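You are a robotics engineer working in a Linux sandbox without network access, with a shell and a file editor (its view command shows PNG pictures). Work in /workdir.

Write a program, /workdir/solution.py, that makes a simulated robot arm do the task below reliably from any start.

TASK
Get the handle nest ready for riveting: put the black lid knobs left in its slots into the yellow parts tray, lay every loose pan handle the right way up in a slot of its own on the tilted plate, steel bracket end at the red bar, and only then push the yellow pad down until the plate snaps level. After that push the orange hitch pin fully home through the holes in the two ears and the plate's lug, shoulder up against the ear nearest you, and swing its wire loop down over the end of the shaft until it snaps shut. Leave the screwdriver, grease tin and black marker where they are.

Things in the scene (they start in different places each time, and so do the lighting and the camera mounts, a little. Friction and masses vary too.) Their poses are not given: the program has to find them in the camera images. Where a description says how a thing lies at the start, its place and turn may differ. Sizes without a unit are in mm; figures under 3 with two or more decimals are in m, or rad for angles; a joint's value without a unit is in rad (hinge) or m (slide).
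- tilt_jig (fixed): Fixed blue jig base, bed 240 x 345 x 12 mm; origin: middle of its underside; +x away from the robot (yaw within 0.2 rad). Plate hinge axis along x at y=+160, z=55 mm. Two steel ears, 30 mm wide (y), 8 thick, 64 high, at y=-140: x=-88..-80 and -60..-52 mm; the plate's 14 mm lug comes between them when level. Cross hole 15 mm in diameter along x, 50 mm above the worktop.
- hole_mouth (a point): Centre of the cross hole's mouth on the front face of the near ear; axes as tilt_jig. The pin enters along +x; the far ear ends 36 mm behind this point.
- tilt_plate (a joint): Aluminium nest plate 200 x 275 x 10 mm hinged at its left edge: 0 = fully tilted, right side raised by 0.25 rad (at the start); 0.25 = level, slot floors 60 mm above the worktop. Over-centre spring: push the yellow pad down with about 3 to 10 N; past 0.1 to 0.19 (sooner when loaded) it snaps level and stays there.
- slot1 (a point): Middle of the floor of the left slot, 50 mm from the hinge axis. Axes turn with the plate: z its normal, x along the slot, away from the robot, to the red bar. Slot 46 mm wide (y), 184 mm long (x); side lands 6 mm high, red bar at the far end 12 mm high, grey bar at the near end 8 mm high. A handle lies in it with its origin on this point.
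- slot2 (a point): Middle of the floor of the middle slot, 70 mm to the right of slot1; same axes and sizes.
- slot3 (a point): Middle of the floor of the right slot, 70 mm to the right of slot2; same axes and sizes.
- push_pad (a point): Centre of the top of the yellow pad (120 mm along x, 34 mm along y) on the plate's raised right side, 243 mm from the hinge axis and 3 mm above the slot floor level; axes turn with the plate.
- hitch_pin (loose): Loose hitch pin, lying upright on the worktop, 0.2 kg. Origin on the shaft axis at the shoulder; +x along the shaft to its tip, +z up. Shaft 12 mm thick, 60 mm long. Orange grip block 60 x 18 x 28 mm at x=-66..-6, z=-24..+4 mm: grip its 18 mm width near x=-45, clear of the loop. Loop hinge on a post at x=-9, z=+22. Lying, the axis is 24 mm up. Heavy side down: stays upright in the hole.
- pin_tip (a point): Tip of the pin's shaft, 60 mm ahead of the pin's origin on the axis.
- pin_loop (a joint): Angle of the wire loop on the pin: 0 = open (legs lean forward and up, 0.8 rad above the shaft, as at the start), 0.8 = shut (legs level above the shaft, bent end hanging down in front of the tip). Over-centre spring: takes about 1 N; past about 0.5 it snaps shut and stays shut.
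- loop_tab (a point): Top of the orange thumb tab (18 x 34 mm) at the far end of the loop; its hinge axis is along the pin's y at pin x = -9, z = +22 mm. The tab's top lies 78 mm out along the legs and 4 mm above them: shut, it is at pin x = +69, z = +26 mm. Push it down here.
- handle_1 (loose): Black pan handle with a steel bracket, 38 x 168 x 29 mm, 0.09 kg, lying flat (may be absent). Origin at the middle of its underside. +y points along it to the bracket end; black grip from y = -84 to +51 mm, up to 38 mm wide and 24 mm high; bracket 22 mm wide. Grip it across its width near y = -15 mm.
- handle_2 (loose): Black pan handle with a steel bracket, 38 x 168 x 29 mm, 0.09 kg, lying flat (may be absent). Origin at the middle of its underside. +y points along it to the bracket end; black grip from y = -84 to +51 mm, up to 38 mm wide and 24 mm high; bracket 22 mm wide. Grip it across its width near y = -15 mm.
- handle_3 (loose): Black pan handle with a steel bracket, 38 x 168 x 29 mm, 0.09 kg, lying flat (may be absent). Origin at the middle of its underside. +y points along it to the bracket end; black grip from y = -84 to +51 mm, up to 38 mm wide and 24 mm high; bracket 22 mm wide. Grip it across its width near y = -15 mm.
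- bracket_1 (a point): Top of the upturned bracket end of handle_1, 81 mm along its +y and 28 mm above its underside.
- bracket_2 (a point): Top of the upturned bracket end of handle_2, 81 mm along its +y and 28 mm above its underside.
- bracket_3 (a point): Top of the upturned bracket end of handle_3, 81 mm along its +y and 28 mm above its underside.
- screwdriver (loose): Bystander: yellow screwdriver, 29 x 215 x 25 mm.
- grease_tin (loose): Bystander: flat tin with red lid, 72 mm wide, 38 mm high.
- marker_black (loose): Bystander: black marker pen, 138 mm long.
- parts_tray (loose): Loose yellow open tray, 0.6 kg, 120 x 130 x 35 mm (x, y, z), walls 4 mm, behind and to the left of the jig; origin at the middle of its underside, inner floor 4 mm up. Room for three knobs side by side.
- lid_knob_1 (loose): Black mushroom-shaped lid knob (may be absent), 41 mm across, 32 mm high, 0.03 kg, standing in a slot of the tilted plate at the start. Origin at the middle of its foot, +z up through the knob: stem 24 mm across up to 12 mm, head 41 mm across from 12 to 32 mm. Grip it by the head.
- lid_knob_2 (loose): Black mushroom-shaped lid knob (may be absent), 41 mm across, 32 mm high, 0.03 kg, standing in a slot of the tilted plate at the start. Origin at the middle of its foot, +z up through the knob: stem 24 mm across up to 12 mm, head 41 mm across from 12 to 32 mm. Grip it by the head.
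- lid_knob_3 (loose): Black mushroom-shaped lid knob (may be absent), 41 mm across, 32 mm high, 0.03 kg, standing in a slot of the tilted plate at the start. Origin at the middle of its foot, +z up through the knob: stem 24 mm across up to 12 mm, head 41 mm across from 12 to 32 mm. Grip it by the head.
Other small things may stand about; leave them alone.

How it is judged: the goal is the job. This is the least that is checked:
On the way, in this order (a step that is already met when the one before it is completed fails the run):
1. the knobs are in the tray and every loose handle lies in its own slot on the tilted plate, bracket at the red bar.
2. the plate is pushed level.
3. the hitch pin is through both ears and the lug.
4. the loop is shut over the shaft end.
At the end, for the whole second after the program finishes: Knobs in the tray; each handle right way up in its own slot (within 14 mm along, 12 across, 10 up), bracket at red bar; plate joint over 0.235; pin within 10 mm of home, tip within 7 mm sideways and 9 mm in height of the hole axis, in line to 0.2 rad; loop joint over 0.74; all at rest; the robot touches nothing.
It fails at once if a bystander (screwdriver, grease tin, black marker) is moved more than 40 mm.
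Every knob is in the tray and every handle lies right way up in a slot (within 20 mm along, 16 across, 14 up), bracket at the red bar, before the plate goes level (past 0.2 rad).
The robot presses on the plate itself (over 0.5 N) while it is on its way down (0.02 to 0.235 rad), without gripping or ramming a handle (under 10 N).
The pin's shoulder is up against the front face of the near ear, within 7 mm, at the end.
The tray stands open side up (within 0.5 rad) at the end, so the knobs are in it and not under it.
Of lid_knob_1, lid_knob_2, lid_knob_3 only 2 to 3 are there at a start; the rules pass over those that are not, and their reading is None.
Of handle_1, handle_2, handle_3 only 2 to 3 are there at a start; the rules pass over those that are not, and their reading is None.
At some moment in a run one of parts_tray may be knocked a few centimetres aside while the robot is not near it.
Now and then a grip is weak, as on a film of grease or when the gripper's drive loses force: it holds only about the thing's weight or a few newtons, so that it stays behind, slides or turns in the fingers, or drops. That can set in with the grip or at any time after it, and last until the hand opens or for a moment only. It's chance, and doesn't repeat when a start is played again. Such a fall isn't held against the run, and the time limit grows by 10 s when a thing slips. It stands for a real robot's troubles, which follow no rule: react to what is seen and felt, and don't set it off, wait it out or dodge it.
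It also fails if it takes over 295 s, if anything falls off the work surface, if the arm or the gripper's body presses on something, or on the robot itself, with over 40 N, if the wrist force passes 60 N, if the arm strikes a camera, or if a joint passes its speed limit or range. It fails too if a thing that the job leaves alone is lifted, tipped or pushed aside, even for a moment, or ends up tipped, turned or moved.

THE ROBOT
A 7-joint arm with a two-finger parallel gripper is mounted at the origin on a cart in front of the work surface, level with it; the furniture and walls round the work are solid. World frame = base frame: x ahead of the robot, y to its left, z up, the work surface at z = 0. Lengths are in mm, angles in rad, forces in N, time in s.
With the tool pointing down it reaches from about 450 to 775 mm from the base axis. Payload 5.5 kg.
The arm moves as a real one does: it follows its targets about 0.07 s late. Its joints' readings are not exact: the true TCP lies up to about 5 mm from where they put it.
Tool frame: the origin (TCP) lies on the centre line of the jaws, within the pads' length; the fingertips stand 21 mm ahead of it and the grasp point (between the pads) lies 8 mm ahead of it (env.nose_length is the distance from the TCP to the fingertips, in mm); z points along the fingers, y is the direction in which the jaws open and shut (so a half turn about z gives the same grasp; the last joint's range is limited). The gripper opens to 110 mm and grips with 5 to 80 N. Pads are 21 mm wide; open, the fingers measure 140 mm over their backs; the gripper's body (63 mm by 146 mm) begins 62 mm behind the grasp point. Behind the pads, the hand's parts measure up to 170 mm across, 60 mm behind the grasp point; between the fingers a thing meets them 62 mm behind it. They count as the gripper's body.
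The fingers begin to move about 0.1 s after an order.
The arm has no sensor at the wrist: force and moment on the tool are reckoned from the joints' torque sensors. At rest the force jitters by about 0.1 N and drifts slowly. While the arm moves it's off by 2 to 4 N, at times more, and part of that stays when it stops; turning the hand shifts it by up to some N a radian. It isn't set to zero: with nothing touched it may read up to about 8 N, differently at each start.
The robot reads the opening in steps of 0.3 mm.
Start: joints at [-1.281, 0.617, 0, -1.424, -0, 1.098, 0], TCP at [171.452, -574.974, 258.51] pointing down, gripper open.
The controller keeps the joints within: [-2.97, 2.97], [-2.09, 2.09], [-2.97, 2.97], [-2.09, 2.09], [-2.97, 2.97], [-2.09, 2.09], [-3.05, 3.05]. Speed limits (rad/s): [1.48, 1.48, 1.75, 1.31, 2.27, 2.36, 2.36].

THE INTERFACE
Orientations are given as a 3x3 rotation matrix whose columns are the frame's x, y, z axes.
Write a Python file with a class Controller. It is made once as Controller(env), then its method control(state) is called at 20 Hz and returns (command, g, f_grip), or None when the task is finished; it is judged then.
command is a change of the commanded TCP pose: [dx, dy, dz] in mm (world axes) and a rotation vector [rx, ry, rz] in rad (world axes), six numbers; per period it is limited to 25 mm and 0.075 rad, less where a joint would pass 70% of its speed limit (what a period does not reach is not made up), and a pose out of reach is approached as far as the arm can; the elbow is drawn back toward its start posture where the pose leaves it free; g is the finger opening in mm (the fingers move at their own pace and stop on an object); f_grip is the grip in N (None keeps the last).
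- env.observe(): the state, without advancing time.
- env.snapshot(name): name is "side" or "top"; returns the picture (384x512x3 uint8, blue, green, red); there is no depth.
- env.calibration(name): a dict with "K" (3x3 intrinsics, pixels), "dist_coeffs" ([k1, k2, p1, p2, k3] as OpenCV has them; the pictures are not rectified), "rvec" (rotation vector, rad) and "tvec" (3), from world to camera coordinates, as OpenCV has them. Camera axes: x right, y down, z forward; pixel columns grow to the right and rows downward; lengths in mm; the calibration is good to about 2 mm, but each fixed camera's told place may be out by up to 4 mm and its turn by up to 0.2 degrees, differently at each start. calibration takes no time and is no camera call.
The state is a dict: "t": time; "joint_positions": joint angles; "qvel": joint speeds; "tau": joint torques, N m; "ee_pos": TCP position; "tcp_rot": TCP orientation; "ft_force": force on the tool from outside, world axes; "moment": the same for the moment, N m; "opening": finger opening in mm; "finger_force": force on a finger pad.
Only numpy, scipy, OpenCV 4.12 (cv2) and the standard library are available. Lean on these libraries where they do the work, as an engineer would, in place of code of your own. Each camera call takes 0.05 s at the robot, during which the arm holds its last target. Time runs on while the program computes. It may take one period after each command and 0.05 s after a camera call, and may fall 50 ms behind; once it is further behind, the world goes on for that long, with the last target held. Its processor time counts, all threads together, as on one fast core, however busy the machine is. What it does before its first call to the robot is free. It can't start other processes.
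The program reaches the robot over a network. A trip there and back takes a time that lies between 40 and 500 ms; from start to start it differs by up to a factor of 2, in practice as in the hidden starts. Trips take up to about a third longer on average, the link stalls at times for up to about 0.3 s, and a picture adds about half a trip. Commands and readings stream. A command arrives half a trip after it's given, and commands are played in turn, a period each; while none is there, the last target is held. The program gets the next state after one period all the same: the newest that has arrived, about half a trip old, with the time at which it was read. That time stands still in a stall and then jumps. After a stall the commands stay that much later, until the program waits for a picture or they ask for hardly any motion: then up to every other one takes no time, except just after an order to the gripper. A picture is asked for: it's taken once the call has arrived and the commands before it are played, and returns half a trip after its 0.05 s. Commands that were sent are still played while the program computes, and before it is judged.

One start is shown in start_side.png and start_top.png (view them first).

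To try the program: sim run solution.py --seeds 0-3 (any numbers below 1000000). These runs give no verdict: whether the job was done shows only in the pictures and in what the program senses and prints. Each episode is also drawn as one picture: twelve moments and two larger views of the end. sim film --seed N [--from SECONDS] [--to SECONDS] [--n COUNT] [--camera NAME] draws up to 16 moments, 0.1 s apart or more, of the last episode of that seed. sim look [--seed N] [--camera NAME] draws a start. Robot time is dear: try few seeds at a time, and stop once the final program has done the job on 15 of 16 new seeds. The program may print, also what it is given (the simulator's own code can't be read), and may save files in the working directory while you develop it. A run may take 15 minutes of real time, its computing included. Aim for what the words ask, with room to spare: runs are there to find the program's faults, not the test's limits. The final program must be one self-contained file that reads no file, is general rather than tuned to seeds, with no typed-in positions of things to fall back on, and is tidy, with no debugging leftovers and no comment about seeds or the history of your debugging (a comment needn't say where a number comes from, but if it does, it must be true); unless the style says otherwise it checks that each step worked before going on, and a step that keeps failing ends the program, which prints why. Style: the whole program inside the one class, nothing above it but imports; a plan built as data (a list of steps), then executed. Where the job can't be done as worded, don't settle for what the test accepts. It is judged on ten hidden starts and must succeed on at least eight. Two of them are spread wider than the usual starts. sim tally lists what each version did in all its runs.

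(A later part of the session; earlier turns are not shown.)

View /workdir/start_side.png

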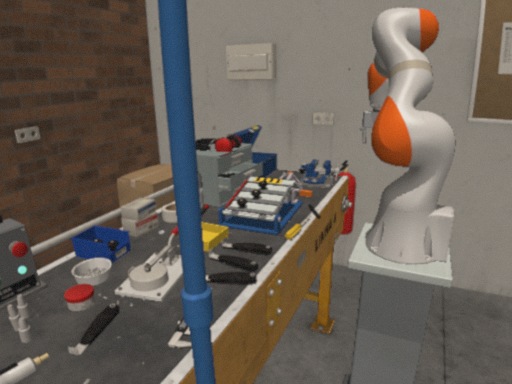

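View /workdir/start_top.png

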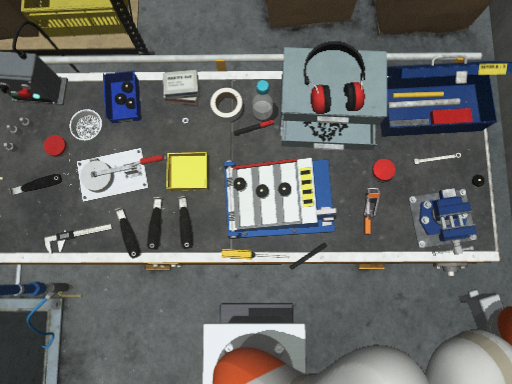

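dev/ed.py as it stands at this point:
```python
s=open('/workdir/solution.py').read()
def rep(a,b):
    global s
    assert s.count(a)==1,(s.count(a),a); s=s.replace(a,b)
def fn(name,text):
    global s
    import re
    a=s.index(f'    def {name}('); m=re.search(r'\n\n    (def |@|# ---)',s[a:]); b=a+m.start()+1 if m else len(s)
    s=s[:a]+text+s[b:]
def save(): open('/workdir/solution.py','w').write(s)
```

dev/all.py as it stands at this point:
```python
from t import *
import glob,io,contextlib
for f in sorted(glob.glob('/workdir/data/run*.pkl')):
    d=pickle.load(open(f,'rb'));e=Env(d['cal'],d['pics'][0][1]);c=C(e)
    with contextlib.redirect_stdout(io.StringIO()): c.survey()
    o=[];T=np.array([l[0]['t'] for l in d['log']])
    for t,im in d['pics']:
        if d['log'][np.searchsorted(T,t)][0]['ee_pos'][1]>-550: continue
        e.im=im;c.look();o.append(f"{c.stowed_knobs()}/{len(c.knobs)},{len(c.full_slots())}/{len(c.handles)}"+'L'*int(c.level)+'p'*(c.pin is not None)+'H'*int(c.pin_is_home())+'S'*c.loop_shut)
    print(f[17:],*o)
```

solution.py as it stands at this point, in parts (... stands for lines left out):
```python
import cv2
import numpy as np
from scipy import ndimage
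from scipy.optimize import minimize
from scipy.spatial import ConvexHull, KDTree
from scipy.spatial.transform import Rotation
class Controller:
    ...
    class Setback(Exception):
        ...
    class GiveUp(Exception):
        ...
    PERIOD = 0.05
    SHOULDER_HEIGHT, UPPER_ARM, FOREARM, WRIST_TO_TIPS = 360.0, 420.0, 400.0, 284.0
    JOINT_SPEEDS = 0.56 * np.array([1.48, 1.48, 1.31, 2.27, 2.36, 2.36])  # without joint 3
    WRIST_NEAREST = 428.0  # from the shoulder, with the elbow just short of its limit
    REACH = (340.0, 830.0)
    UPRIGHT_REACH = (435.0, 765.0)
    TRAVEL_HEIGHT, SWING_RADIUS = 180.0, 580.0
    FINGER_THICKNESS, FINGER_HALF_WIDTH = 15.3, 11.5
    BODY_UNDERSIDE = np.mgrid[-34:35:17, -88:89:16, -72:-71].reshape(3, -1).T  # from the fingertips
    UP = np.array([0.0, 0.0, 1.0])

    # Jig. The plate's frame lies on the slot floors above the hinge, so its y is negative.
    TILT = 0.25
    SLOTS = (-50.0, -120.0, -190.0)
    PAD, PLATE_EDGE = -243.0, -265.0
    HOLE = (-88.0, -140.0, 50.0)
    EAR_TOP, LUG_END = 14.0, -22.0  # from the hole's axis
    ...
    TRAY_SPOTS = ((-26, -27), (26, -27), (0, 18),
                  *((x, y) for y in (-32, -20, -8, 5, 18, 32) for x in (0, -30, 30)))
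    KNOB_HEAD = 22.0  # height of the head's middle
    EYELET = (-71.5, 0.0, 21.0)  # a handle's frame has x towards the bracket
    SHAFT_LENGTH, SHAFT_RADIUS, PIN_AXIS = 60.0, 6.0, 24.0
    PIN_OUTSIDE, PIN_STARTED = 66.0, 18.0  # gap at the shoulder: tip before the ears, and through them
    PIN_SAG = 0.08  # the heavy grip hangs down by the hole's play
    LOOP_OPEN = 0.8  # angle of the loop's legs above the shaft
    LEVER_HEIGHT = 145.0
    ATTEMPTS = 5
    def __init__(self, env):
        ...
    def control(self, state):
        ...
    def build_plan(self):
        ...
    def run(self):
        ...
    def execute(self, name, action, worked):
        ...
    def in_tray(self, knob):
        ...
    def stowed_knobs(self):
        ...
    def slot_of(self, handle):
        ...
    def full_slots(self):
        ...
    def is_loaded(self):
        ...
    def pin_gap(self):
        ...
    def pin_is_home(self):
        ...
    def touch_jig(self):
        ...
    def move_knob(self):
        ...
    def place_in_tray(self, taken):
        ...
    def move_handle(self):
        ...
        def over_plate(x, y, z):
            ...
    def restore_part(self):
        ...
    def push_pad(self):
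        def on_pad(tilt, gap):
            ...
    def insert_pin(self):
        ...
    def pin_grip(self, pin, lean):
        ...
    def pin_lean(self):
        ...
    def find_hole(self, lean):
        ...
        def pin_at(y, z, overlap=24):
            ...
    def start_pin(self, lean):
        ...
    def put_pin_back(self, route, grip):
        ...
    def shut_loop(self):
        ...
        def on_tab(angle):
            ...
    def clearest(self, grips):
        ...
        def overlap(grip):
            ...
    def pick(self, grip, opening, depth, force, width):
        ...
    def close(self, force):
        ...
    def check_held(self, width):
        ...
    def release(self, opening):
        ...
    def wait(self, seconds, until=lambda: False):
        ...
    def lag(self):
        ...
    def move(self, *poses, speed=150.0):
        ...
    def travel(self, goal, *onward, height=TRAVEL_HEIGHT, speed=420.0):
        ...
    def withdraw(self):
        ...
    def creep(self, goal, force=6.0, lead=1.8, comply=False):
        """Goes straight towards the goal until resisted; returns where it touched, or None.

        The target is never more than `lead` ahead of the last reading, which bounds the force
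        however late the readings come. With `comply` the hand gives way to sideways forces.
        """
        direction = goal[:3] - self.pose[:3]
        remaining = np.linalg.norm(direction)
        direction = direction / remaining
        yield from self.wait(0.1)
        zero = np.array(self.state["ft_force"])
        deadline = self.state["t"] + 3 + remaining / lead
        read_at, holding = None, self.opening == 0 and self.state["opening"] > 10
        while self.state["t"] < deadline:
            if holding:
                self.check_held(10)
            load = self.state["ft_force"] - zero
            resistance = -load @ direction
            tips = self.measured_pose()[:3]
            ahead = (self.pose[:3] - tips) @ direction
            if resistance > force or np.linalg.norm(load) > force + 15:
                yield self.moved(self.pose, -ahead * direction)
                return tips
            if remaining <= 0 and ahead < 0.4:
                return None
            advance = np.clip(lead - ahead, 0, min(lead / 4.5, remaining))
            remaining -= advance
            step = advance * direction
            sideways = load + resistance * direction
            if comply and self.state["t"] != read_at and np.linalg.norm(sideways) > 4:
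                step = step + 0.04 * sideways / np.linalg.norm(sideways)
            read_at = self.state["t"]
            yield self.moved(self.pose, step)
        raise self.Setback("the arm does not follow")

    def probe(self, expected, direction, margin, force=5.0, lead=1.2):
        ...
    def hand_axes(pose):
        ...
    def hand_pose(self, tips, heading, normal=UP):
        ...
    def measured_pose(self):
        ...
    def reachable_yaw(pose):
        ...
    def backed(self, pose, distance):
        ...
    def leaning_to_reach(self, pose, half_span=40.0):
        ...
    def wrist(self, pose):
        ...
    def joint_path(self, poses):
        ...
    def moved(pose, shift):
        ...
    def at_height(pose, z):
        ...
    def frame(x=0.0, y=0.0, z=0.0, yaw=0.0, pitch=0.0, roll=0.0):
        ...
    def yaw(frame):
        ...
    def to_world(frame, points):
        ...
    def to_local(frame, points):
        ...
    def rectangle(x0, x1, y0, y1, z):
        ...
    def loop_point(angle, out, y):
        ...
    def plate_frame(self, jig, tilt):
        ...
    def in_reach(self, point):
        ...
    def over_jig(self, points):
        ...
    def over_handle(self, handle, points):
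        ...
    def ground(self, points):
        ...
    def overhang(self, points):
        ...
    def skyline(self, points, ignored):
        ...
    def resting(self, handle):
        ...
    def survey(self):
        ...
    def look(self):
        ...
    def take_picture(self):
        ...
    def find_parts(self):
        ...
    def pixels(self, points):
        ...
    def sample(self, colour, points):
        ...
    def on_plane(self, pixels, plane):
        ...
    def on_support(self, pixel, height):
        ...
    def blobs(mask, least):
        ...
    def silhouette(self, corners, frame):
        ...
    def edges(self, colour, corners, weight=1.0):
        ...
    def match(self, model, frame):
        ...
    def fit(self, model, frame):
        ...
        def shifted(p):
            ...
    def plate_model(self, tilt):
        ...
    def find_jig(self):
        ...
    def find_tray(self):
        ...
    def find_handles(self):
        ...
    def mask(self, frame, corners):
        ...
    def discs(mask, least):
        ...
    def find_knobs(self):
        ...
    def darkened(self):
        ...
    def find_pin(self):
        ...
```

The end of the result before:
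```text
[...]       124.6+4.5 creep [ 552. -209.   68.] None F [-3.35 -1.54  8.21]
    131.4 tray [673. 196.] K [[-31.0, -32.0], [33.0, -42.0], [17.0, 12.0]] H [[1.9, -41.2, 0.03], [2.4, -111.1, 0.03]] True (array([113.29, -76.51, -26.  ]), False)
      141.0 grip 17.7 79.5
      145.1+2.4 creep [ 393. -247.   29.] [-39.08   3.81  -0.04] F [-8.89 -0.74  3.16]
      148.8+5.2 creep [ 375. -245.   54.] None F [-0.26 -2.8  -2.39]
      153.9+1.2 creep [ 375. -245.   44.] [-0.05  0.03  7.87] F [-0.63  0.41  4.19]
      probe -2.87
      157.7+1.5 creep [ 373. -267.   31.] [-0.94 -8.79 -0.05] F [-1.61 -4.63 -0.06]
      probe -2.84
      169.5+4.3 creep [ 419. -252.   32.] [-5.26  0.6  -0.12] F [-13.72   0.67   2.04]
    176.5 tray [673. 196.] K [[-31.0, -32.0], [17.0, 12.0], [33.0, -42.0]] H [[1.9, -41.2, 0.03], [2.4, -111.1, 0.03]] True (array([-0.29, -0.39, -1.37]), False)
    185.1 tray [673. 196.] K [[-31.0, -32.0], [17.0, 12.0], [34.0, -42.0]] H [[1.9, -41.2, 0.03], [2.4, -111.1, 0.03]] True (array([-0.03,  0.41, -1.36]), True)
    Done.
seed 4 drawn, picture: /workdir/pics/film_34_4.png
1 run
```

```bash
cd /workdir/dev; python3 - <<'E'
from ed import *
rep('15.3, 11.5','15.3, 10.5')
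rep('''            sideways = load + resistance * direction
            if comply and self.state["t"] != read_at and np.linalg.norm(sideways) > 4:
                step = step + 0.04 * sideways / np.linalg.norm(sideways)
            read_at = self.state["t"]
''','''            if self.state["t"] != read_at:
                read_at = self.state["t"]
                sideways = load + resistance * direction
                if comply and np.linalg.norm(sideways) > 4:
                    step += 0.04 * sideways / np.linalg.norm(sideways)
                if np.linalg.norm(load) < 2.5:
                    zero += 0.04 * load  # follow the reading's drift
''')
save()
E
python3 all.py >/dev/null; cat ../solution.py; awk 'length>120' ../solution.py
```

```bash
sed -n 255,520p /workdir/solution.py
```

View /workdir/pics/film_34_4.png

```text
import cv2
import numpy as np
from scipy import ndimage
from scipy.optimize import minimize
from scipy.spatial import ConvexHull, KDTree
from scipy.spatial.transform import Rotation


class Controller:
    """Clears the handle nest, loads it, pushes it level and locks it with the hitch pin.

    Things are found in the top camera with the arm parked at its start; the offset between
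    camera and arm is measured by touching the jig. Things have 4x4 frames. A hand pose is
    [x, y, z of the fingertips, tilt about world x, tilt about world y, yaw]; at yaw 0 the jaws
    open along y. Motions are generators that yield one hand pose per control period.
    """

    class Setback(Exception):
        """This attempt at a step failed; the step may be tried again."""

    class GiveUp(Exception):
        """The job cannot go on."""

    # Arm and hand
    PERIOD = 0.05
    SHOULDER_HEIGHT, UPPER_ARM, FOREARM, WRIST_TO_TIPS = 360.0, 420.0, 400.0, 284.0
    JOINT_SPEEDS = 0.56 * np.array([1.48, 1.48, 1.31, 2.27, 2.36, 2.36])  # without joint 3
    WRIST_NEAREST = 428.0  # from the shoulder, with the elbow just short of its limit
    REACH = (340.0, 830.0)
    UPRIGHT_REACH = (435.0, 765.0)
    TRAVEL_HEIGHT, SWING_RADIUS = 180.0, 580.0
    FINGER_THICKNESS, FINGER_HALF_WIDTH = 15.3, 10.5
    BODY_UNDERSIDE = np.mgrid[-34:35:17, -88:89:16, -72:-71].reshape(3, -1).T  # from the fingertips
    UP = np.array([0.0, 0.0, 1.0])

    # Jig. The plate's frame lies on the slot floors above the hinge, so its y is negative.
    TILT = 0.25
    SLOTS = (-50.0, -120.0, -190.0)
    PAD, PLATE_EDGE = -243.0, -265.0
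    HOLE = (-88.0, -140.0, 50.0)
    EAR_TOP, LUG_END = 14.0, -22.0  # from the hole's axis

    # Parts
    TRAY_SPOTS = ((-26, -27), (26, -27), (0, 18),
                  *((x, y) for y in (-32, -20, -8, 5, 18, 32) for x in (0, -30, 30)))
    KNOB_HEAD = 22.0  # height of the head's middle
    EYELET = (-71.5, 0.0, 21.0)  # a handle's frame has x towards the bracket
    SHAFT_LENGTH, SHAFT_RADIUS, PIN_AXIS = 60.0, 6.0, 24.0
    PIN_OUTSIDE, PIN_STARTED = 66.0, 18.0  # gap at the shoulder: tip before the ears, and through them
    PIN_SAG = 0.08  # the heavy grip hangs down by the hole's play
    LOOP_OPEN = 0.8  # angle of the loop's legs above the shaft

    LEVER_HEIGHT = 145.0
    ATTEMPTS = 5

    def __init__(self, env):
        self.env = env
        camera = env.calibration("top")
        turn = cv2.Rodrigues(np.asarray(camera["rvec"], float))[0]
        self.projection = camera["K"] @ np.c_[turn, camera["tvec"]]
        self.undistortion = cv2.initUndistortRectifyMap(
            camera["K"], camera["dist_coeffs"], None, camera["K"], (512, 384), cv2.CV_32FC1)
        self.state = self.pose = self.park = None
        self.offset = np.zeros(3)  # the arm's coordinates minus the camera's
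        self.opening, self.grip_force = 110.0, 40.0
        self.maps, self.first_value = {}, None
        self.jig = self.plate = self.hole = self.tray = self.pin = None
        self.level = self.pin_in_hole = self.loop_shut = False
        self.knobs, self.handles = [], []
        self.knob_count = self.handle_count = 0
        self.job = self.run()

    def control(self, state):
        self.state = state
        if self.pose is None:
            self.pose = self.park = self.measured_pose()
        pose = next(self.job, None)
        if pose is None:
            return None
        old, new = self.hand_axes(self.pose), self.hand_axes(pose)
        step = pose[:3] - self.pose[:3] - self.env.nose_length * (new[:, 2] - old[:, 2])
        self.pose = pose
        turn = Rotation.from_matrix(new @ old.T).as_rotvec()
        return np.r_[step, turn], self.opening, self.grip_force

    # ------------------------------------------------------------------ plan

    def build_plan(self):
        """The job as a list of (name, action, test that the step has worked)."""
        plan = [("find the jig by touch", self.touch_jig, lambda: self.offset.any())]
        plan += [(f"knob {n} into the tray", self.move_knob, lambda n=n: self.stowed_knobs() >= n)
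                 for n in range(1, self.knob_count + 1)]
        plan += [(f"handle {n} into a slot", self.move_handle, lambda n=n: len(self.full_slots()) >= n)
                 for n in range(1, self.handle_count + 1)]
        plan += [("all parts still in place", self.restore_part, self.is_loaded),
                 ("push the plate level", self.push_pad, lambda: self.level),
                 ("push the pin home", self.insert_pin, self.pin_is_home),
                 ("shut the loop", self.shut_loop, lambda: self.loop_shut),
                 ("pin still home", self.insert_pin, self.pin_is_home)]
        return plan

    def run(self):
        try:
            self.survey()
            for step in self.build_plan():
                yield from self.execute(*step)
            if not self.is_loaded():
                raise self.GiveUp("a part has left its place since the plate went level")
            print("Done.")
        except self.GiveUp as reason:
            print(f"Stopped: {reason}.")

    def execute(self, name, action, worked):
        """Acts until the step has worked; unless touch has shown that, it parks and looks."""
        attempts = 0
        while not worked():
            if attempts == self.ATTEMPTS:
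                raise self.GiveUp(f"'{name}' failed {attempts} times")
            attempts += 1
            trouble = "the picture does not show it done"
            try:
                yield from action()
            except self.Setback as setback:
                trouble = setback
            if not worked():
                yield from self.withdraw()
                self.look()
            if not worked():
                print(f"{self.state['t']:.0f} s, {name}: {trouble}.")

    def in_tray(self, knob):
        return np.abs(self.to_local(self.tray, knob)[:2]).max() < 56

    def stowed_knobs(self):
        stowed = sum(self.in_tray(knob) for knob in self.knobs)
        return min(stowed, self.knob_count - (len(self.knobs) - stowed))

    def slot_of(self, handle):
        """The slot in which a handle lies properly, or None."""
        local = np.linalg.inv(self.plate) @ handle
        for slot in self.SLOTS:
            if abs(local[0, 3]) < 10 and abs(local[1, 3] - slot) < 11.5 and abs(self.yaw(local)) < 0.13:
                return slot
        return None

    def full_slots(self):
        return {self.slot_of(handle) for handle in self.handles} - {None}

    def is_loaded(self):
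        return self.stowed_knobs() >= self.knob_count and len(self.full_slots()) >= self.handle_count

    def pin_gap(self):
        return -self.to_local(self.hole, self.pin[:3, 3])[0]

    def pin_is_home(self):
        return self.pin_in_hole and self.pin_gap() < 4

    # ------------------------------------------------------------------ actions

    def touch_jig(self):
        """Measures self.offset on the plate's right edge, the lug's far face and the grey bar's top."""
        ahead, left = self.jig[:3, 0], self.jig[:3, 1]
        edge = self.to_world(self.plate, (-10, self.PLATE_EDGE, -10)) - self.FINGER_THICKNESS * left
        edge = self.hand_pose(edge - 9 * self.UP, ahead)
        lug = self.hand_pose(self.to_world(self.plate, (-63 + self.FINGER_HALF_WIDTH, -300, -20)), ahead)
        bar = self.to_world(self.plate, (-105, -100, 8)) + self.FINGER_THICKNESS * left
        bar = self.leaning_to_reach(self.hand_pose(bar, ahead), self.FINGER_HALF_WIDTH)
        self.opening = 0.0
        offset = np.zeros(3)
        yield from self.travel(self.moved(edge, -15 * left))
        offset += left * (yield from self.probe(edge, left, 15))
        yield from self.move(self.moved(self.pose, -10 * left))
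        offset -= ahead * (yield from self.probe(self.moved(lug, offset), -ahead, 15))
        yield from self.travel(self.moved(bar, offset + 8 * self.UP), height=170)
        offset -= self.UP * (yield from self.probe(self.moved(bar, offset), -self.UP, 8))
        self.offset = offset
        self.pose = self.moved(self.pose, -offset)

    def move_knob(self):
        loose = sorted((knob for knob in self.knobs if not self.in_tray(knob)), key=lambda k: -k[1])
        if not loose:
            raise self.Setback("a knob is nowhere to be seen")
        yaws = self.yaw(self.jig) + np.array([-4, -3, -5, -2, -6, -1, 1, 0]) * np.pi / 8
        grips = []
        for knob in loose:
            tips = knob - (6 if self.over_jig(knob) else 11) * self.UP  # a fallen one may lie head down
            grips += [(knob, self.leaning_to_reach(np.r_[tips, 0, 0, yaw]), opening)
                      for opening in (58, 49) for yaw in yaws]
        _, grip, opening = self.clearest(grips)
        taken = self.to_local(self.tray, np.array(self.knobs))  # these move with the tray
        yield from self.pick(grip, opening, depth=17, force=20, width=(20, 48))
        yield from self.move(self.moved(self.pose, 48 * self.UP), speed=120)
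        lifted = self.pose
        for last_try in (False, True):
            self.check_held(20)
            self.take_picture()
            self.find_tray()
            place = self.place_in_tray(taken)
            entry = self.backed(place, 55)
            yield from self.travel(entry, self.backed(place, 15), height=max(lifted[2], 130), speed=200)
            self.check_held(20)
            contact = yield from self.creep(place)
            if contact is None or contact[2] < place[2] + 5 or last_try:
                break
            yield from self.move(entry)
            yield from self.travel(self.at_height(lifted, self.TRAVEL_HEIGHT), speed=200)
        yield from self.release(54)
        yield from self.move(entry, speed=250)

    def place_in_tray(self, taken):
        """The pose for letting a knob go: the hand free, the fingers just above the rim, the spot empty.

        Leaning to the right by the plate's tilt stands the knob upright; leaning further gets
        the hand past something that overhangs the tray.
        """
        places = []
        for lean in (self.TILT, 2 * self.TILT):
            for spot in self.TRAY_SPOTS:
                tips = self.to_world(self.tray, (*spot, 38 + self.FINGER_HALF_WIDTH * np.sin(lean)))
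                pose = self.leaning_to_reach(np.r_[tips, lean, 0, -np.pi / 2])
                points = tips + self.BODY_UNDERSIDE @ self.hand_axes(pose).T
                blocked = np.count_nonzero(self.overhang(points) > points[:, 2])
                gap = min(45, np.linalg.norm(taken[:, :2] - spot, axis=1).min())
                places.append(((blocked, -gap), pose))
        return min(places, key=lambda place: place[0])[1]

    def move_handle(self):
        loose = [handle for handle in self.handles if self.slot_of(handle) is None]
        if not loose:
            raise self.Setback("a handle is nowhere to be seen lying right way up")
        loose = [handle for handle in loose if self.over_jig(handle[:3, 3])] or loose
        # Filling from the right, no handle is carried over another.
        slot = min(set(self.SLOTS[:self.handle_count]) - self.full_slots())
        handle, grip, opening = self.clearest([
            (handle, self.hand_pose(self.to_world(handle, (x, 0, 8)), handle[:3, 0], handle[:3, 2]), opening)
            for x in (-15, -28, -2, -40, 10) for opening in (54, 45)
            for handle in sorted(loose, key=lambda h: h[1, 3])])
        grip[5] = self.reachable_yaw(grip)
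        along = self.to_local(handle, grip[:3])[0]

        def over_plate(x, y, z):
            tips = self.to_world(self.plate, (along + x, y, 8 + z))
            return self.hand_pose(tips, self.plate[:3, 0], self.plate[:3, 2])

        yield from self.pick(grip, opening, depth=17, force=30, width=(26, 44))
        above = over_plate(0, slot, 40)
        if self.over_jig(grip[:3]):
            path = [self.moved(self.pose, 45 * self.UP), above]
        else:
            gate = over_plate(-15, 0, 45)
            path = [self.at_height(self.pose, gate[2]), self.moved(gate, 50 * self.jig[:3, 1]), gate, above]
        yield from self.move(path[0], speed=130)
        self.check_held(26)
        yield from self.move(*path[1:], speed=180)
        yield from self.move(over_plate(0, slot, 15))
        self.check_held(26)
        yield from self.creep(over_plate(0, slot - 1, 0.5), force=4)
        yield from self.release(48)
        yield from self.move(above)

    def restore_part(self):
        yield from self.move_knob() if self.stowed_knobs() < self.knob_count else self.move_handle()

    def push_pad(self):
        def on_pad(tilt, gap):
            tips = self.to_world(self.plate_frame(self.jig, tilt), (0, self.PAD, 3 + gap))
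            return self.hand_pose(tips, -self.jig[:3, 1])

        self.opening = 0.0
        yield from self.travel(on_pad(self.TILT, 10))
        yield from self.creep(on_pad(0, 5), force=22, lead=6)

    def insert_pin(self):
        if self.pin is None:
            raise self.GiveUp("the pin is nowhere to be seen standing upright")
        if self.loop_shut and not self.pin_in_hole:
            raise self.GiveUp("the loop has snapped shut in front of the loose pin")
        lean = self.pin_lean()
        grip = self.pin_grip(self.pin, lean)
        grip[5] = self.reachable_yaw(grip)
        yield from self.pick(grip, 38, depth=22, force=80, width=(15, 21))
        if self.pin_in_hole:
            beyond_home = self.moved(self.pose, (self.pin_gap() + 8) * self.hole[:3, 0])
        else:
            # The route runs low, keeps over the worktop and rounds the lug's end.
            route = [self.pin_grip(self.hole @ self.frame(*point), lean)
                     for point in ((-25, -65, 3), (-67, -36, 3), (-self.PIN_OUTSIDE, 0, 0))]
            if self.to_local(self.hole, self.pin[:3, 3])[1] > -70:
                route = route[1:]
            route.insert(0, self.at_height(grip, route[0][2]))
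            yield from self.move(route[0], speed=70)
            self.check_held(15)
            yield from self.move(*route[1:], speed=100)
            try:
                yield from self.start_pin(lean)
            except self.Setback:
                if self.state["opening"] > 15:
                    yield from self.put_pin_back(route, grip)
                raise
            beyond_home = self.moved(self.pose, (self.PIN_STARTED + 8) * self.hole[:3, 0])
        yield from self.creep(beyond_home, force=12, lead=1.6, comply=True)
        yield from self.release(38)

    def pin_grip(self, pin, lean):
        """The hand's pose on a pin, with the wrist leaning towards the pin's tip."""
        normal = pin[:3, :3] @ (np.sin(lean), 0, np.cos(lean))
        grasp = self.to_world(pin, (-37 - 25 * lean, 0, -5))  # further back keeps the hand off the loop
        return self.hand_pose(grasp - 13 * normal, pin[:3, 0], normal)

    def pin_lean(self):
        """The least lean with which the arm reaches the pin, where it is and in front of the hole."""
        pins = self.pin, self.hole @ self.frame(-self.SHAFT_LENGTH - 10)
< truncated lines 313-663 >
...hts = self.ground(centre + along[:, None] * flat[:3, 0])
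        slopes = np.linspace(-0.8, 0.8, 161)
        levels = (heights - slopes[:, None] * along).max(axis=1)
        best = np.argmin(levels - 10 * slopes)  # its weight acts about 10 mm behind its middle
        normal = self.plate[:3, 2] if self.over_jig(centre) else self.UP
        return self.frame(centre[0], centre[1], levels[best], yaw, -np.arctan(slopes[best]),
                          -np.arcsin(normal @ flat[:3, 1]))

    # ------------------------------------------------------------------ vision

    def survey(self):
        self.take_picture()
        self.first_value = self.maps["value"]
        self.find_jig()
        red = self.maps["red"] & ~self.mask(self.plate, self.rectangle(-115, 115, -280, 20, 10))
        self.maps["tall"] = ndimage.binary_dilation(ndimage.binary_opening(red), iterations=3)
        self.find_parts()
        self.knob_count, self.handle_count = len(self.knobs), len(self.handles)
        print(f"Found {self.knob_count} knobs and {self.handle_count} handles.")

    def look(self):
        self.take_picture()
        self.level = self.match(self.plate_model(0), self.jig) > self.match(self.plate_model(self.TILT), self.jig)
        self.plate = self.plate_frame(self.jig, 0 if self.level else self.TILT)
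        self.find_parts()
        if self.level:
            self.find_pin()

    def take_picture(self):
        """Turns a top picture into one map for each colour of interest."""
        picture = cv2.remap(self.env.snapshot("top"), *self.undistortion, cv2.INTER_CUBIC).astype(np.float32)
        blue, green, red = cv2.split(picture)
        value, white = picture.max(axis=2), picture.min(axis=2)
        self.maps.update(
            value=value, white=white,
            red=(red > 1.8 * np.maximum(green, blue)) & (red > 50),
            yellow=(np.minimum(red, green) > 1.45 * blue + 10) & (green > 0.72 * red),
            orange=np.clip(red - blue, 0, None) * (green < 0.9 * red) * (green - blue > 0.12 * (red - blue)))

    def find_parts(self):
        """Black is judged against the worktop; on the bright plate it may be paler, as in glare."""
        worktop = np.median(self.sample("value", np.mgrid[400:750:10, -500:500:10, 0:1].reshape(3, -1).T))
        limit = np.where(self.mask(self.plate, self.rectangle(-100, 100, -228, 0, 10)), 0.85, 0.74)
        self.maps["dark"] = np.clip(0.5 + 4 * (limit - self.maps["value"] / worktop), 0, 1)
        self.find_tray()
        if self.tray is None:
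            raise self.GiveUp("the tray is not in the picture")
        self.find_handles()
        self.find_knobs()

    def pixels(self, points):
        projected = self.to_world(self.projection, points)
        return projected[..., :2] / projected[..., 2:]

    def sample(self, colour, points):
        return ndimage.map_coordinates(self.maps[colour], self.pixels(points).T[::-1], order=1).T

    def on_plane(self, pixels, plane):
        """Where the pixels' rays meet a frame's xy plane."""
        homography = np.linalg.inv((self.projection @ plane)[:, [0, 1, 3]])
        xy = cv2.perspectiveTransform(np.array(pixels, float).reshape(-1, 1, 2), homography)[:, 0]
        return np.squeeze(self.to_world(plane, np.c_[xy, np.zeros(len(xy))]))

    def on_support(self, pixel, height):
        """The point seen at a pixel, `height` above the plate or else the worktop, and that frame."""
        point = self.on_plane(pixel, self.plate @ self.frame(z=height))
        if self.over_jig(point):
            return point, self.plate
        return self.on_plane(pixel, self.frame(z=height)), np.eye(4)

    @staticmethod
    def blobs(mask, least):
        """The pixels of each connected patch, largest first."""
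        labels, _ = ndimage.label(mask, np.ones((3, 3)))
        patches = ndimage.value_indices(labels, ignore_value=0).values()
        return sorted((np.c_[u, v] for v, u in patches if len(u) >= least), key=len, reverse=True)

    def silhouette(self, corners, frame):
        """A convex body's outline as the camera sees it, drawn on its frame's xy plane."""
        flat = self.to_local(frame, self.on_plane(self.pixels(self.to_world(frame, corners)), frame))
        hull = ConvexHull(flat[:, :2]).vertices
        return flat[np.r_[hull, hull[0]]]

    def edges(self, colour, corners, weight=1.0):
        """A model part: point pairs astride a polyline that has more of the colour on its left."""
        inside, outside = [], []
        corners = np.asarray(corners, float)
        for a, b in zip(corners, corners[1:]):
            count = int(np.linalg.norm(b - a) / 3) + 1
            points = a + np.outer((np.arange(count) + 0.5) / count, b - a)
            normal = np.cross(self.UP, b - a)
            normal *= 2.5 / np.linalg.norm(normal)
            inside.append(points + normal)
            outside.append(points - normal)
        return colour, np.array([np.vstack(inside), np.vstack(outside)]), weight

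    def match(self, model, frame):
        """Mean contrast across a model's edges."""
        return np.concatenate([weight * np.subtract(*self.sample(colour, self.to_world(frame, pairs)))
                               for colour, pairs, weight in model]).mean()

    def fit(self, model, frame):
        """Slides and turns a frame in its own xy plane until the model matches best."""
        def shifted(p):
            return frame @ self.frame(p[0], p[1], 0, p[2] / 80)

        best = minimize(lambda p: -self.match(model, shifted(p)), np.zeros(3), method="Nelder-Mead",
                        options={"initial_simplex": 3 * np.eye(4, 3) - 0.75, "xatol": 0.1, "fatol": 0.1})
        return shifted(best.x)

    def plate_model(self, tilt):
        """The slots' floors and the pad's black stripes, in the jig's frame."""
        parts = [self.edges("white", self.rectangle(x - 6, x + 6, self.PAD - 14, self.PAD + 14, 3)[::-1])
                 for x in (-45, -15, 15, 45)]
        for y in self.SLOTS:
            parts += [self.edges("white", line) for line in (
                [(-86, y - 23, 6), (86, y - 23, 6)], [(92, y - 18, 0), (92, y + 18, 0)],
                [(86, y + 23, 0), (-86, y + 23, 0)], [(-92, y + 18, 8), (-92, y - 18, 8)])]
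        pairs = np.hstack([part[1] for part in parts])
        return [("white", self.to_world(self.plate_frame(np.eye(4), tilt), pairs), 1.0)]

    def find_jig(self):
        """Starts from each red patch as long as the red bar and keeps the best fit of the plate."""
        model, found = self.plate_model(self.TILT), []
        for blob in self.blobs(self.maps["red"], 50):
            rough = self.on_plane(blob, self.frame(z=100))
            y = rough[:, 1]
            if not (self.in_reach(rough.mean(axis=0)) and 160 < np.ptp(y) < 250):
                continue
            across = np.interp(y, (y.min(), y.max()), (-220, -14))
            bar = self.to_world(self.plate_frame(np.eye(4), self.TILT), [(96, a, 10) for a in across])
            low, high = (self.on_plane(blob, self.frame(z=z)) for z in (0, 1))
            seen = low + (high - low) * bar[:, 2:]
            yaw = -np.arctan(np.polyfit(seen[:, 1], seen[:, 0], 1)[0])
            origin = (seen - self.to_world(self.frame(yaw=yaw), bar)).mean(axis=0)
            found.append(self.fit(model, self.fit(model, self.frame(*origin, yaw))))
        if not found:
            raise self.GiveUp("the jig is not in the picture")
        self.jig = max(found, key=lambda jig: self.match(model, jig))
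        self.plate = self.plate_frame(self.jig, self.TILT)
        self.hole = self.jig @ self.frame(*self.HOLE)

    def find_tray(self):
        """Goes by the tray's left side, as the arm may hide its right; unseen, it stays as it was."""
        for blob in self.blobs(ndimage.binary_closing(self.maps["yellow"]), 350):
            points = self.on_plane(blob, self.frame(z=30))
            if not self.in_reach(points[np.argmin(points[:, 0])]):
                continue
            angle = cv2.minAreaRect(points[:, :2].astype(np.float32))[2]
            turned = self.frame(yaw=np.radians((angle + 45) % 90 - 45))
            x, y, _ = self.to_local(turned, points).T
            if 110 < np.ptp(x) < 145 and 60 < np.ptp(y) < 145:
                self.tray = turned @ self.frame(x.max() - 61, y.max() - 65)
                return

    def find_handles(self):
        """A handle is a bright eyelet at one end of a black grip, with steel at the other."""
        half = [(-60, 17, 12), (-30, 19, 12), (0, 17, 12), (42, 12, 12)]
        turn = np.linspace(0, 2 * np.pi, 13)
        eyelet = self.edges("white", self.EYELET + 7 * np.c_[np.cos(turn), np.sin(turn), 0 * turn], 2.0)
        bracket = self.edges("white", [(76, 11, 8), (51, 11, 8), (51, -11, 8), (76, -11, 8)])
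        model = [eyelet, bracket, self.edges("dark", half[::-1], 40),
                 self.edges("dark", np.multiply(half, (1, -1, 1)), 40)]
        grip = np.array([(x, side * (10 - max(x, 0) / 8), 18) for x in range(-56, 42, 8) for side in (-1, 0, 1)])
        headings = [self.frame(yaw=yaw) @ self.frame(*np.negative(self.EYELET))
                    for yaw in np.radians(np.arange(0, 360, 3))]
        fans = np.array([self.to_world(heading, grip) for heading in headings])

        dark = self.maps["dark"] > 0.5
        spots = cv2.GaussianBlur(self.maps["white"], (0, 0), 1.5) - cv2.GaussianBlur(self.maps["white"], (0, 0), 2.2)
        spots = (spots == ndimage.maximum_filter(spots, 5)) & (spots > 6)
        found = []
        for pixel in np.argwhere(spots & (cv2.blur(np.float32(dark), (11, 11)) > 0.25))[:, ::-1]:
            point, support = self.on_support(pixel, self.EYELET[2])
            pivot = support @ self.frame(*self.to_local(support, point))
            blackness = self.sample("dark", self.to_world(pivot, fans)).mean(axis=1)
            best = np.argmax(ndimage.uniform_filter1d(blackness, 5, mode="wrap"))
            handle = pivot @ headings[best]
            if blackness[best] < 0.75 or not self.in_reach(handle[:3, 3]):
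                continue
            handle = max((pivot @ headings[i] for i in np.flatnonzero(blackness > 0.7)),
                         key=lambda h: self.match(model, h))
            for _ in range(3):
                handle = self.resting(handle)
                seen = self.on_plane(pixel, handle @ self.frame(*self.EYELET))
                handle[:3, 3] += seen - self.to_world(handle, self.EYELET)
            handle = self.fit(model, handle)
            if (self.match([eyelet], handle) > 70 and self.match([bracket], handle) > 15
                    and self.sample("dark", self.to_world(handle, grip)).mean() > 0.8):
                found.append(handle)
        self.handles = []
        for handle in sorted(found, key=lambda h: -self.match(model, h)):
            points = self.to_world(handle, grip)
            if all(self.over_handle(other, points).mean() < 0.5 for other in self.handles):
                self.handles.append(handle)

    def mask(self, frame, corners):
        """The pixels inside a convex outline."""
        outline = np.int32(self.pixels(self.to_world(frame, corners)).round())
        return cv2.fillConvexPoly(np.zeros(self.maps["value"].shape, np.uint8), outline, 1) > 0

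    @staticmethod
    def discs(mask, least):
        """Covers a mask with knob-sized discs, the fullest first; yields the pixels of each."""
        pixels = np.argwhere(mask)[:, ::-1]
        for _ in range(8):
            counts = KDTree(pixels).query_ball_point(pixels, 6.5, return_length=True)
            if counts.max(initial=0) < least:
                return
            inside = np.linalg.norm(pixels - pixels[np.argmax(counts)], axis=1) < 7.5
            yield pixels[inside]
            pixels = pixels[~inside]

    def find_knobs(self):
        """Black discs on the plate or in the tray; if one is missing, the blackest new one elsewhere."""
        dark = (self.maps["dark"] > 0.5) & ~self.maps["yellow"]
        for highlight in self.blobs(ndimage.binary_fill_holes(dark) & ~dark, 1):
            dark[highlight[:, 1], highlight[:, 0]] = len(highlight) < 40
        for handle in self.handles:
            dark &= ~self.mask(handle, self.rectangle(-88, 60, -21, 21, 12))
        plate = self.mask(self.plate, self.rectangle(-104, 100, -228, 8, self.KNOB_HEAD))
        tray = self.mask(self.tray, self.rectangle(-58, 58, -63, 63, 35))
        # In the tray a knob may be partly hidden by another.
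        found = [*self.discs(dark & plate, 70), *self.discs(ndimage.binary_opening(dark & tray & ~plate), 35)]
        if len(found) < self.knob_count:
            strays = [disc for disc in self.discs(dark & ~plate & ~tray & self.darkened(), 60)
                      if self.in_reach(self.on_plane(disc.mean(axis=0), np.eye(4)))]
            strays.sort(key=lambda disc: np.median(self.maps["value"][disc[:, 1], disc[:, 0]]))
            found += strays[:self.knob_count - len(found)]
        self.knobs = [self.on_support(disc.mean(axis=0), self.KNOB_HEAD)[0] for disc in found]

    def darkened(self):
        """The pixels that have grown darker since the first picture."""
        return ndimage.binary_fill_holes(self.maps["value"] < 0.8 * self.first_value)

    def find_pin(self):
        """Fits grip block and thumb tab: on the worktop or in the hole, the loop open or shut."""
        corners = [(x, y, z) for x in (-66, -12) for y in (-9, 9) for z in (-24, 4)]  # up to the post
        self.pin, self.pin_in_hole, self.loop_shut = None, False, False
        best = 0
        for blob in self.blobs(self.maps["orange"] > 60, 60):
            raised = self.to_local(self.hole, self.on_plane(blob.mean(axis=0), self.hole))
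            in_hole = abs(raised[1]) < 10 and -90 < raised[0] < -25
            height = self.HOLE[2] - 4.5 if in_hole else self.PIN_AXIS
            points = self.on_plane(blob, self.frame(z=height - 10))
            centre = points.mean(axis=0)
            axis = np.linalg.svd(points - centre, full_matrices=False)[2][0]
            if not (self.in_reach(centre) and 42 < np.ptp(points @ axis) < 78) or self.over_jig(centre):
                continue
            for yaw in np.arctan2(axis[1], axis[0]) + np.array([0, np.pi]):
                start = self.frame(centre[0], centre[1], height, yaw, -self.PIN_SAG * in_hole) @ self.frame(39)
                block = self.edges("orange", self.silhouette(corners, start))
                for angle in (self.LOOP_OPEN, 0):
                    outline = self.rectangle(69, 87, -17, 17, 0)
                    tab = self.edges("orange", [self.loop_point(angle, out, y) for out, y, _ in outline])
                    pin = self.fit([block, tab], start)
                    score = min(self.match([block], pin), self.match([tab], pin))
                    if score > max(best, 25):
                        best, self.pin, self.pin_in_hole, self.loop_shut = score, pin, in_hole, angle == 0
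```

```text
        yield from self.move(over_plate(0, slot, 15))
        self.check_held(26)
        yield from self.creep(over_plate(0, slot - 1, 0.5), force=4)
        yield from self.release(48)
        yield from self.move(above)

    def restore_part(self):
        yield from self.move_knob() if self.stowed_knobs() < self.knob_count else self.move_handle()

    def push_pad(self):
        def on_pad(tilt, gap):
            tips = self.to_world(self.plate_frame(self.jig, tilt), (0, self.PAD, 3 + gap))
            return self.hand_pose(tips, -self.jig[:3, 1])

        self.opening = 0.0
        yield from self.travel(on_pad(self.TILT, 10))
        yield from self.creep(on_pad(0, 5), force=22, lead=6)

    def insert_pin(self):
        if self.pin is None:
            raise self.GiveUp("the pin is nowhere to be seen standing upright")
        if self.loop_shut and not self.pin_in_hole:
            raise self.GiveUp("the loop has snapped shut in front of the loose pin")
        lean = self.pin_lean()
        grip = self.pin_grip(self.pin, lean)
        grip[5] = self.reachable_yaw(grip)
        yield from self.pick(grip, 38, depth=22, force=80, width=(15, 21))
        if self.pin_in_hole:
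            beyond_home = self.moved(self.pose, (self.pin_gap() + 8) * self.hole[:3, 0])
        else:
            # The route runs low, keeps over the worktop and rounds the lug's end.
            route = [self.pin_grip(self.hole @ self.frame(*point), lean)
                     for point in ((-25, -65, 3), (-67, -36, 3), (-self.PIN_OUTSIDE, 0, 0))]
            if self.to_local(self.hole, self.pin[:3, 3])[1] > -70:
                route = route[1:]
            route.insert(0, self.at_height(grip, route[0][2]))
            yield from self.move(route[0], speed=70)
            self.check_held(15)
            yield from self.move(*route[1:], speed=100)
            try:
                yield from self.start_pin(lean)
            except self.Setback:
                if self.state["opening"] > 15:
                    yield from self.put_pin_back(route, grip)
                raise
            beyond_home = self.moved(self.pose, (self.PIN_STARTED + 8) * self.hole[:3, 0])
        yield from self.creep(beyond_home, force=12, lead=1.6, comply=True)
        yield from self.release(38)

    def pin_grip(self, pin, lean):
        """The hand's pose on a pin, with the wrist leaning towards the pin's tip."""
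        normal = pin[:3, :3] @ (np.sin(lean), 0, np.cos(lean))
        grasp = self.to_world(pin, (-37 - 25 * lean, 0, -5))  # further back keeps the hand off the loop
        return self.hand_pose(grasp - 13 * normal, pin[:3, 0], normal)

    def pin_lean(self):
        """The least lean with which the arm reaches the pin, where it is and in front of the hole."""
        pins = self.pin, self.hole @ self.frame(-self.SHAFT_LENGTH - 10)
        for lean in np.linspace(0, 0.3, 16):
            if all(np.linalg.norm(self.wrist(self.pin_grip(pin, lean))) > self.WRIST_NEAREST for pin in pins):
                break
        return lean

    def find_hole(self, lean):
        """Touches the near ear's top and the lug's end with the shaft; returns the hole's frame."""
        def pin_at(y, z, overlap=24):
            return self.pin_grip(self.hole @ self.frame(overlap - self.SHAFT_LENGTH, y, z), lean)

        side, top = self.LUG_END - self.SHAFT_RADIUS, self.EAR_TOP + self.SHAFT_RADIUS
        outside = pin_at(0, top + 5, -6)
        yield from self.move(outside)
        if (yield from self.creep(pin_at(0, top + 5))) is not None:
            yield from self.move(outside)
            raise self.Setback("the pin has turned in the fingers")
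        down = yield from self.probe(pin_at(0, top), -self.UP, 5, force=3, lead=0.6)
        yield from self.move(pin_at(0, top + 8), pin_at(side - 10, top + 8), pin_at(side - 10, 2), speed=60)
        left = yield from self.probe(pin_at(side, 2), self.hole[:3, 1], 6, force=3, lead=0.8)
        yield from self.move(pin_at(side - 10, 2, -8), pin_at(0, 2, -8), speed=60)
        return self.hole @ self.frame(0, left, -down)

    def start_pin(self, lean):
        """Slides the shaft through ears and lug; if it catches, feels for the hole and tries again."""
        hole = self.hole
        for attempt, z in enumerate((0, 0, 1.5, -1.5)):
            self.check_held(15)
            if attempt == 1:
                hole = yield from self.find_hole(lean)
            outside = self.pin_grip(hole @ self.frame(-self.PIN_OUTSIDE, 0, z), lean)
            inside = self.pin_grip(hole @ self.frame(-self.PIN_STARTED, 0, z), lean)
            yield from self.move(outside)
            if (yield from self.creep(inside, force=7, comply=True)) is None:
                return
            yield from self.move(outside, speed=40)
        raise self.Setback("the pin does not enter the hole")

    def put_pin_back(self, route, grip):
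        """Stands the pin where it was picked up, for a fresh grip."""
        ahead = self.hole[:3, 0]
        yield from self.move(self.moved(self.pose, (route[-1] - self.pose)[:3] @ ahead * ahead), speed=60)
        yield from self.move(*[self.moved(pose, 12 * self.UP) for pose in route[::-1]], speed=100)
        yield from self.creep(grip, lead=1.5)
        yield from self.release(38)

    def shut_loop(self):
        if not self.pin_is_home():
            yield from self.insert_pin()
            return

        def on_tab(angle):
            return self.hand_pose(self.to_world(self.pin, self.loop_point(angle, 78, 0)), self.hole[:3, 0])

        # On the sloping tab it is the fingertips' leading edge that touches.
        edge = -self.FINGER_HALF_WIDTH * self.hole[:3, 0]
        self.opening, self.grip_force = 0.0, 40.0
        yield from self.travel(self.moved(on_tab(self.LOOP_OPEN), edge + 12 * self.UP))
        yield from self.creep(self.moved(on_tab(0.5), edge), force=9, lead=5)
        yield from self.creep(self.moved(on_tab(0.15), edge / 2), force=9, lead=4)

    # ------------------------------------------------------------------ hand

    def clearest(self, grips):
        """Of (thing, pose, opening), the first that leaves the hand free, or else the least cramped."""
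        def overlap(grip):
            thing, pose, opening = grip
            tips = [(x, side * (opening / 2 + y), 0) for x in (-13, 0, 13) for side in (-1, 1)
                    for y in np.linspace(0, self.FINGER_THICKNESS + 2, 7)]
            points = pose[:3] + np.vstack([tips, self.BODY_UNDERSIDE]) @ self.hand_axes(pose).T
            depths = np.clip(self.skyline(points, thing) - points[:, 2], 0, None)
            too_deep = depths.max() > 20  # would be met before the hand has slowed down
            return too_deep, depths.sum()

        best = min(grips, key=overlap)
        if overlap(best)[0]:
            raise self.GiveUp("a part lies where the gripper has no room")
        return best

    def pick(self, grip, opening, depth, force, width):
        """Feels down the last `depth` to the grip and closes on a thing of the given width."""
        self.opening = opening
        yield from self.travel(self.backed(grip, depth + 4))
        contact = yield from self.creep(grip)
        if contact is not None:
            if np.linalg.norm(contact - grip[:3]) > depth - 7:
                raise self.Setback("the fingers landed on something")
            yield from self.move(self.moved(self.pose, self.UP))
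        for _ in range(2):
            yield from self.close(force)
            found, felt = self.state["opening"], self.state["finger_force"]
            if width[0] < found < width[1] and felt > force / 2:
                return
            yield from self.release(opening)
        raise self.Setback(f"the fingers closed to {found:.0f} mm with {felt:.0f} N")

    def close(self, force):
        """Shuts the fingers and returns once they have come to a stop."""
        before = self.state["opening"]
        self.opening, self.grip_force = 0.0, force
        yield from self.wait(1.5, lambda: self.state["opening"] < before - 1)
        while self.state["opening"] < before - 0.5:
            before = self.state["opening"]
            yield from self.wait(0.25)

    def check_held(self, width):
        if self.state["opening"] < width:
            raise self.Setback("it slipped out of the fingers")

    def release(self, opening):
        self.opening = opening
        yield from self.wait(1.5, lambda: self.state["opening"] > opening - 2)
        yield from self.wait(0.15)

    # ------------------------------------------------------------------ motion

    def wait(self, seconds, until=lambda: False):
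        end = self.state["t"] + seconds
        while self.state["t"] < end and not until():
            yield self.pose

    def lag(self):
        return np.linalg.norm((self.measured_pose() - self.pose) * (1, 1, 1, 100, 100, 100))

    def move(self, *poses, speed=150.0):
        """Moves through the poses within the joints' speeds, and waits until the arm is there."""
        if np.allclose(poses, self.pose):
            return
        for _ in range(3):
            corners = [self.pose, *poses]
            path = np.vstack([np.linspace(a, b, 12) for a, b in zip(corners, corners[1:])])
            steps = np.diff(path, axis=0)
            times = np.r_[0, np.cumsum(np.max([
                (np.abs(np.diff(self.joint_path(path), axis=0)) / self.JOINT_SPEEDS).max(axis=1),
                np.linalg.norm(steps[:, :3], axis=1) / speed,
                np.linalg.norm(steps[:, 3:], axis=1) / 1.2], axis=0))]
            ramp = 7 if times[-1] > 0.25 else 5
            ticks = np.arange(-(ramp // 2), times[-1] / self.PERIOD + ramp // 2 + 1) * self.PERIOD
            timed = np.column_stack([np.interp(ticks, times, column) for column in path.T])
            yield from ndimage.uniform_filter1d(timed, ramp, axis=0, mode="nearest")[1:]
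            yield from self.wait(1.5, lambda: self.lag() < 0.4)
            if self.lag() < 1.5:
                return
            # What the arm could not follow is not made up, so go on from where it is.
            self.pose, poses, speed = self.measured_pose(), poses[-1:], speed / 3
        raise self.Setback("the arm cannot get there")

    def travel(self, goal, *onward, height=TRAVEL_HEIGHT, speed=420.0):
        """Goes up, straight across but not too near the base, down to the goal and on from there."""
        line = np.linspace(self.at_height(self.pose, max(height, self.pose[2])),
                           self.at_height(goal, max(height, goal[2])), 13)
        radii = np.hypot(line[:, 0], line[:, 1])
        nearest = np.minimum(np.linspace(radii[0], radii[-1], len(line)), self.SWING_RADIUS)
        line[:, :2] *= np.maximum(nearest / radii, 1)[:, None]
        yield from self.move(*line, goal, *onward, speed=speed)

    def withdraw(self):
        """Lets go of whatever is still between the fingers and parks out of the camera's way."""
        if self.opening == 0 and self.state["opening"] > 3:
            yield from self.release(self.state["opening"] + 14)
        try:
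            yield from self.travel(self.park)
        except self.Setback as setback:
            raise self.GiveUp("the arm cannot get back to its start") from setback

    def creep(self, goal, force=6.0, lead=1.8, comply=False):
        """Goes straight towards the goal until resisted; returns where it touched, or None.

        The target is never more than `lead` ahead of the last reading, which bounds the force
        however late the readings come. With `comply` the hand gives way to sideways forces.
        """
        direction = goal[:3] - self.pose[:3]
        remaining = np.linalg.norm(direction)
        direction = direction / remaining
        yield from self.wait(0.1)
        zero = np.array(self.state["ft_force"])
        deadline = self.state["t"] + 3 + remaining / lead
        read_at, holding = None, self.opening == 0 and self.state["opening"] > 10
        while self.state["t"] < deadline:
            if holding:
                self.check_held(10)
            load = self.state["ft_force"] - zero
            resistance = -load @ direction
            tips = self.measured_pose()[:3]
            ahead = (self.pose[:3] - tips) @ direction
            if resistance > force or np.linalg.norm(load) > force + 15:
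                yield self.moved(self.pose, -ahead * direction)
                return tips
            if remaining <= 0 and ahead < 0.4:
                return None
            advance = np.clip(lead - ahead, 0, min(lead / 4.5, remaining))
            remaining -= advance
            step = advance * direction
            if self.state["t"] != read_at:
                read_at = self.state["t"]
                sideways = load + resistance * direction
                if comply and np.linalg.norm(sideways) > 4:
                    step += 0.04 * sideways / np.linalg.norm(sideways)
                if np.linalg.norm(load) < 2.5:
                    zero += 0.04 * load  # follow the reading's drift
            yield self.moved(self.pose, step)
        raise self.Setback("the arm does not follow")

    def probe(self, expected, direction, margin, force=5.0, lead=1.2):
        """Returns how far beyond the expected pose the hand is stopped."""
        yield from self.move(self.moved(expected, -margin * direction))
        contact = yield from self.creep(self.moved(expected, margin * direction), force, lead)
        yield from self.move(self.moved(self.pose, -5 * direction))
        if contact is None:
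```

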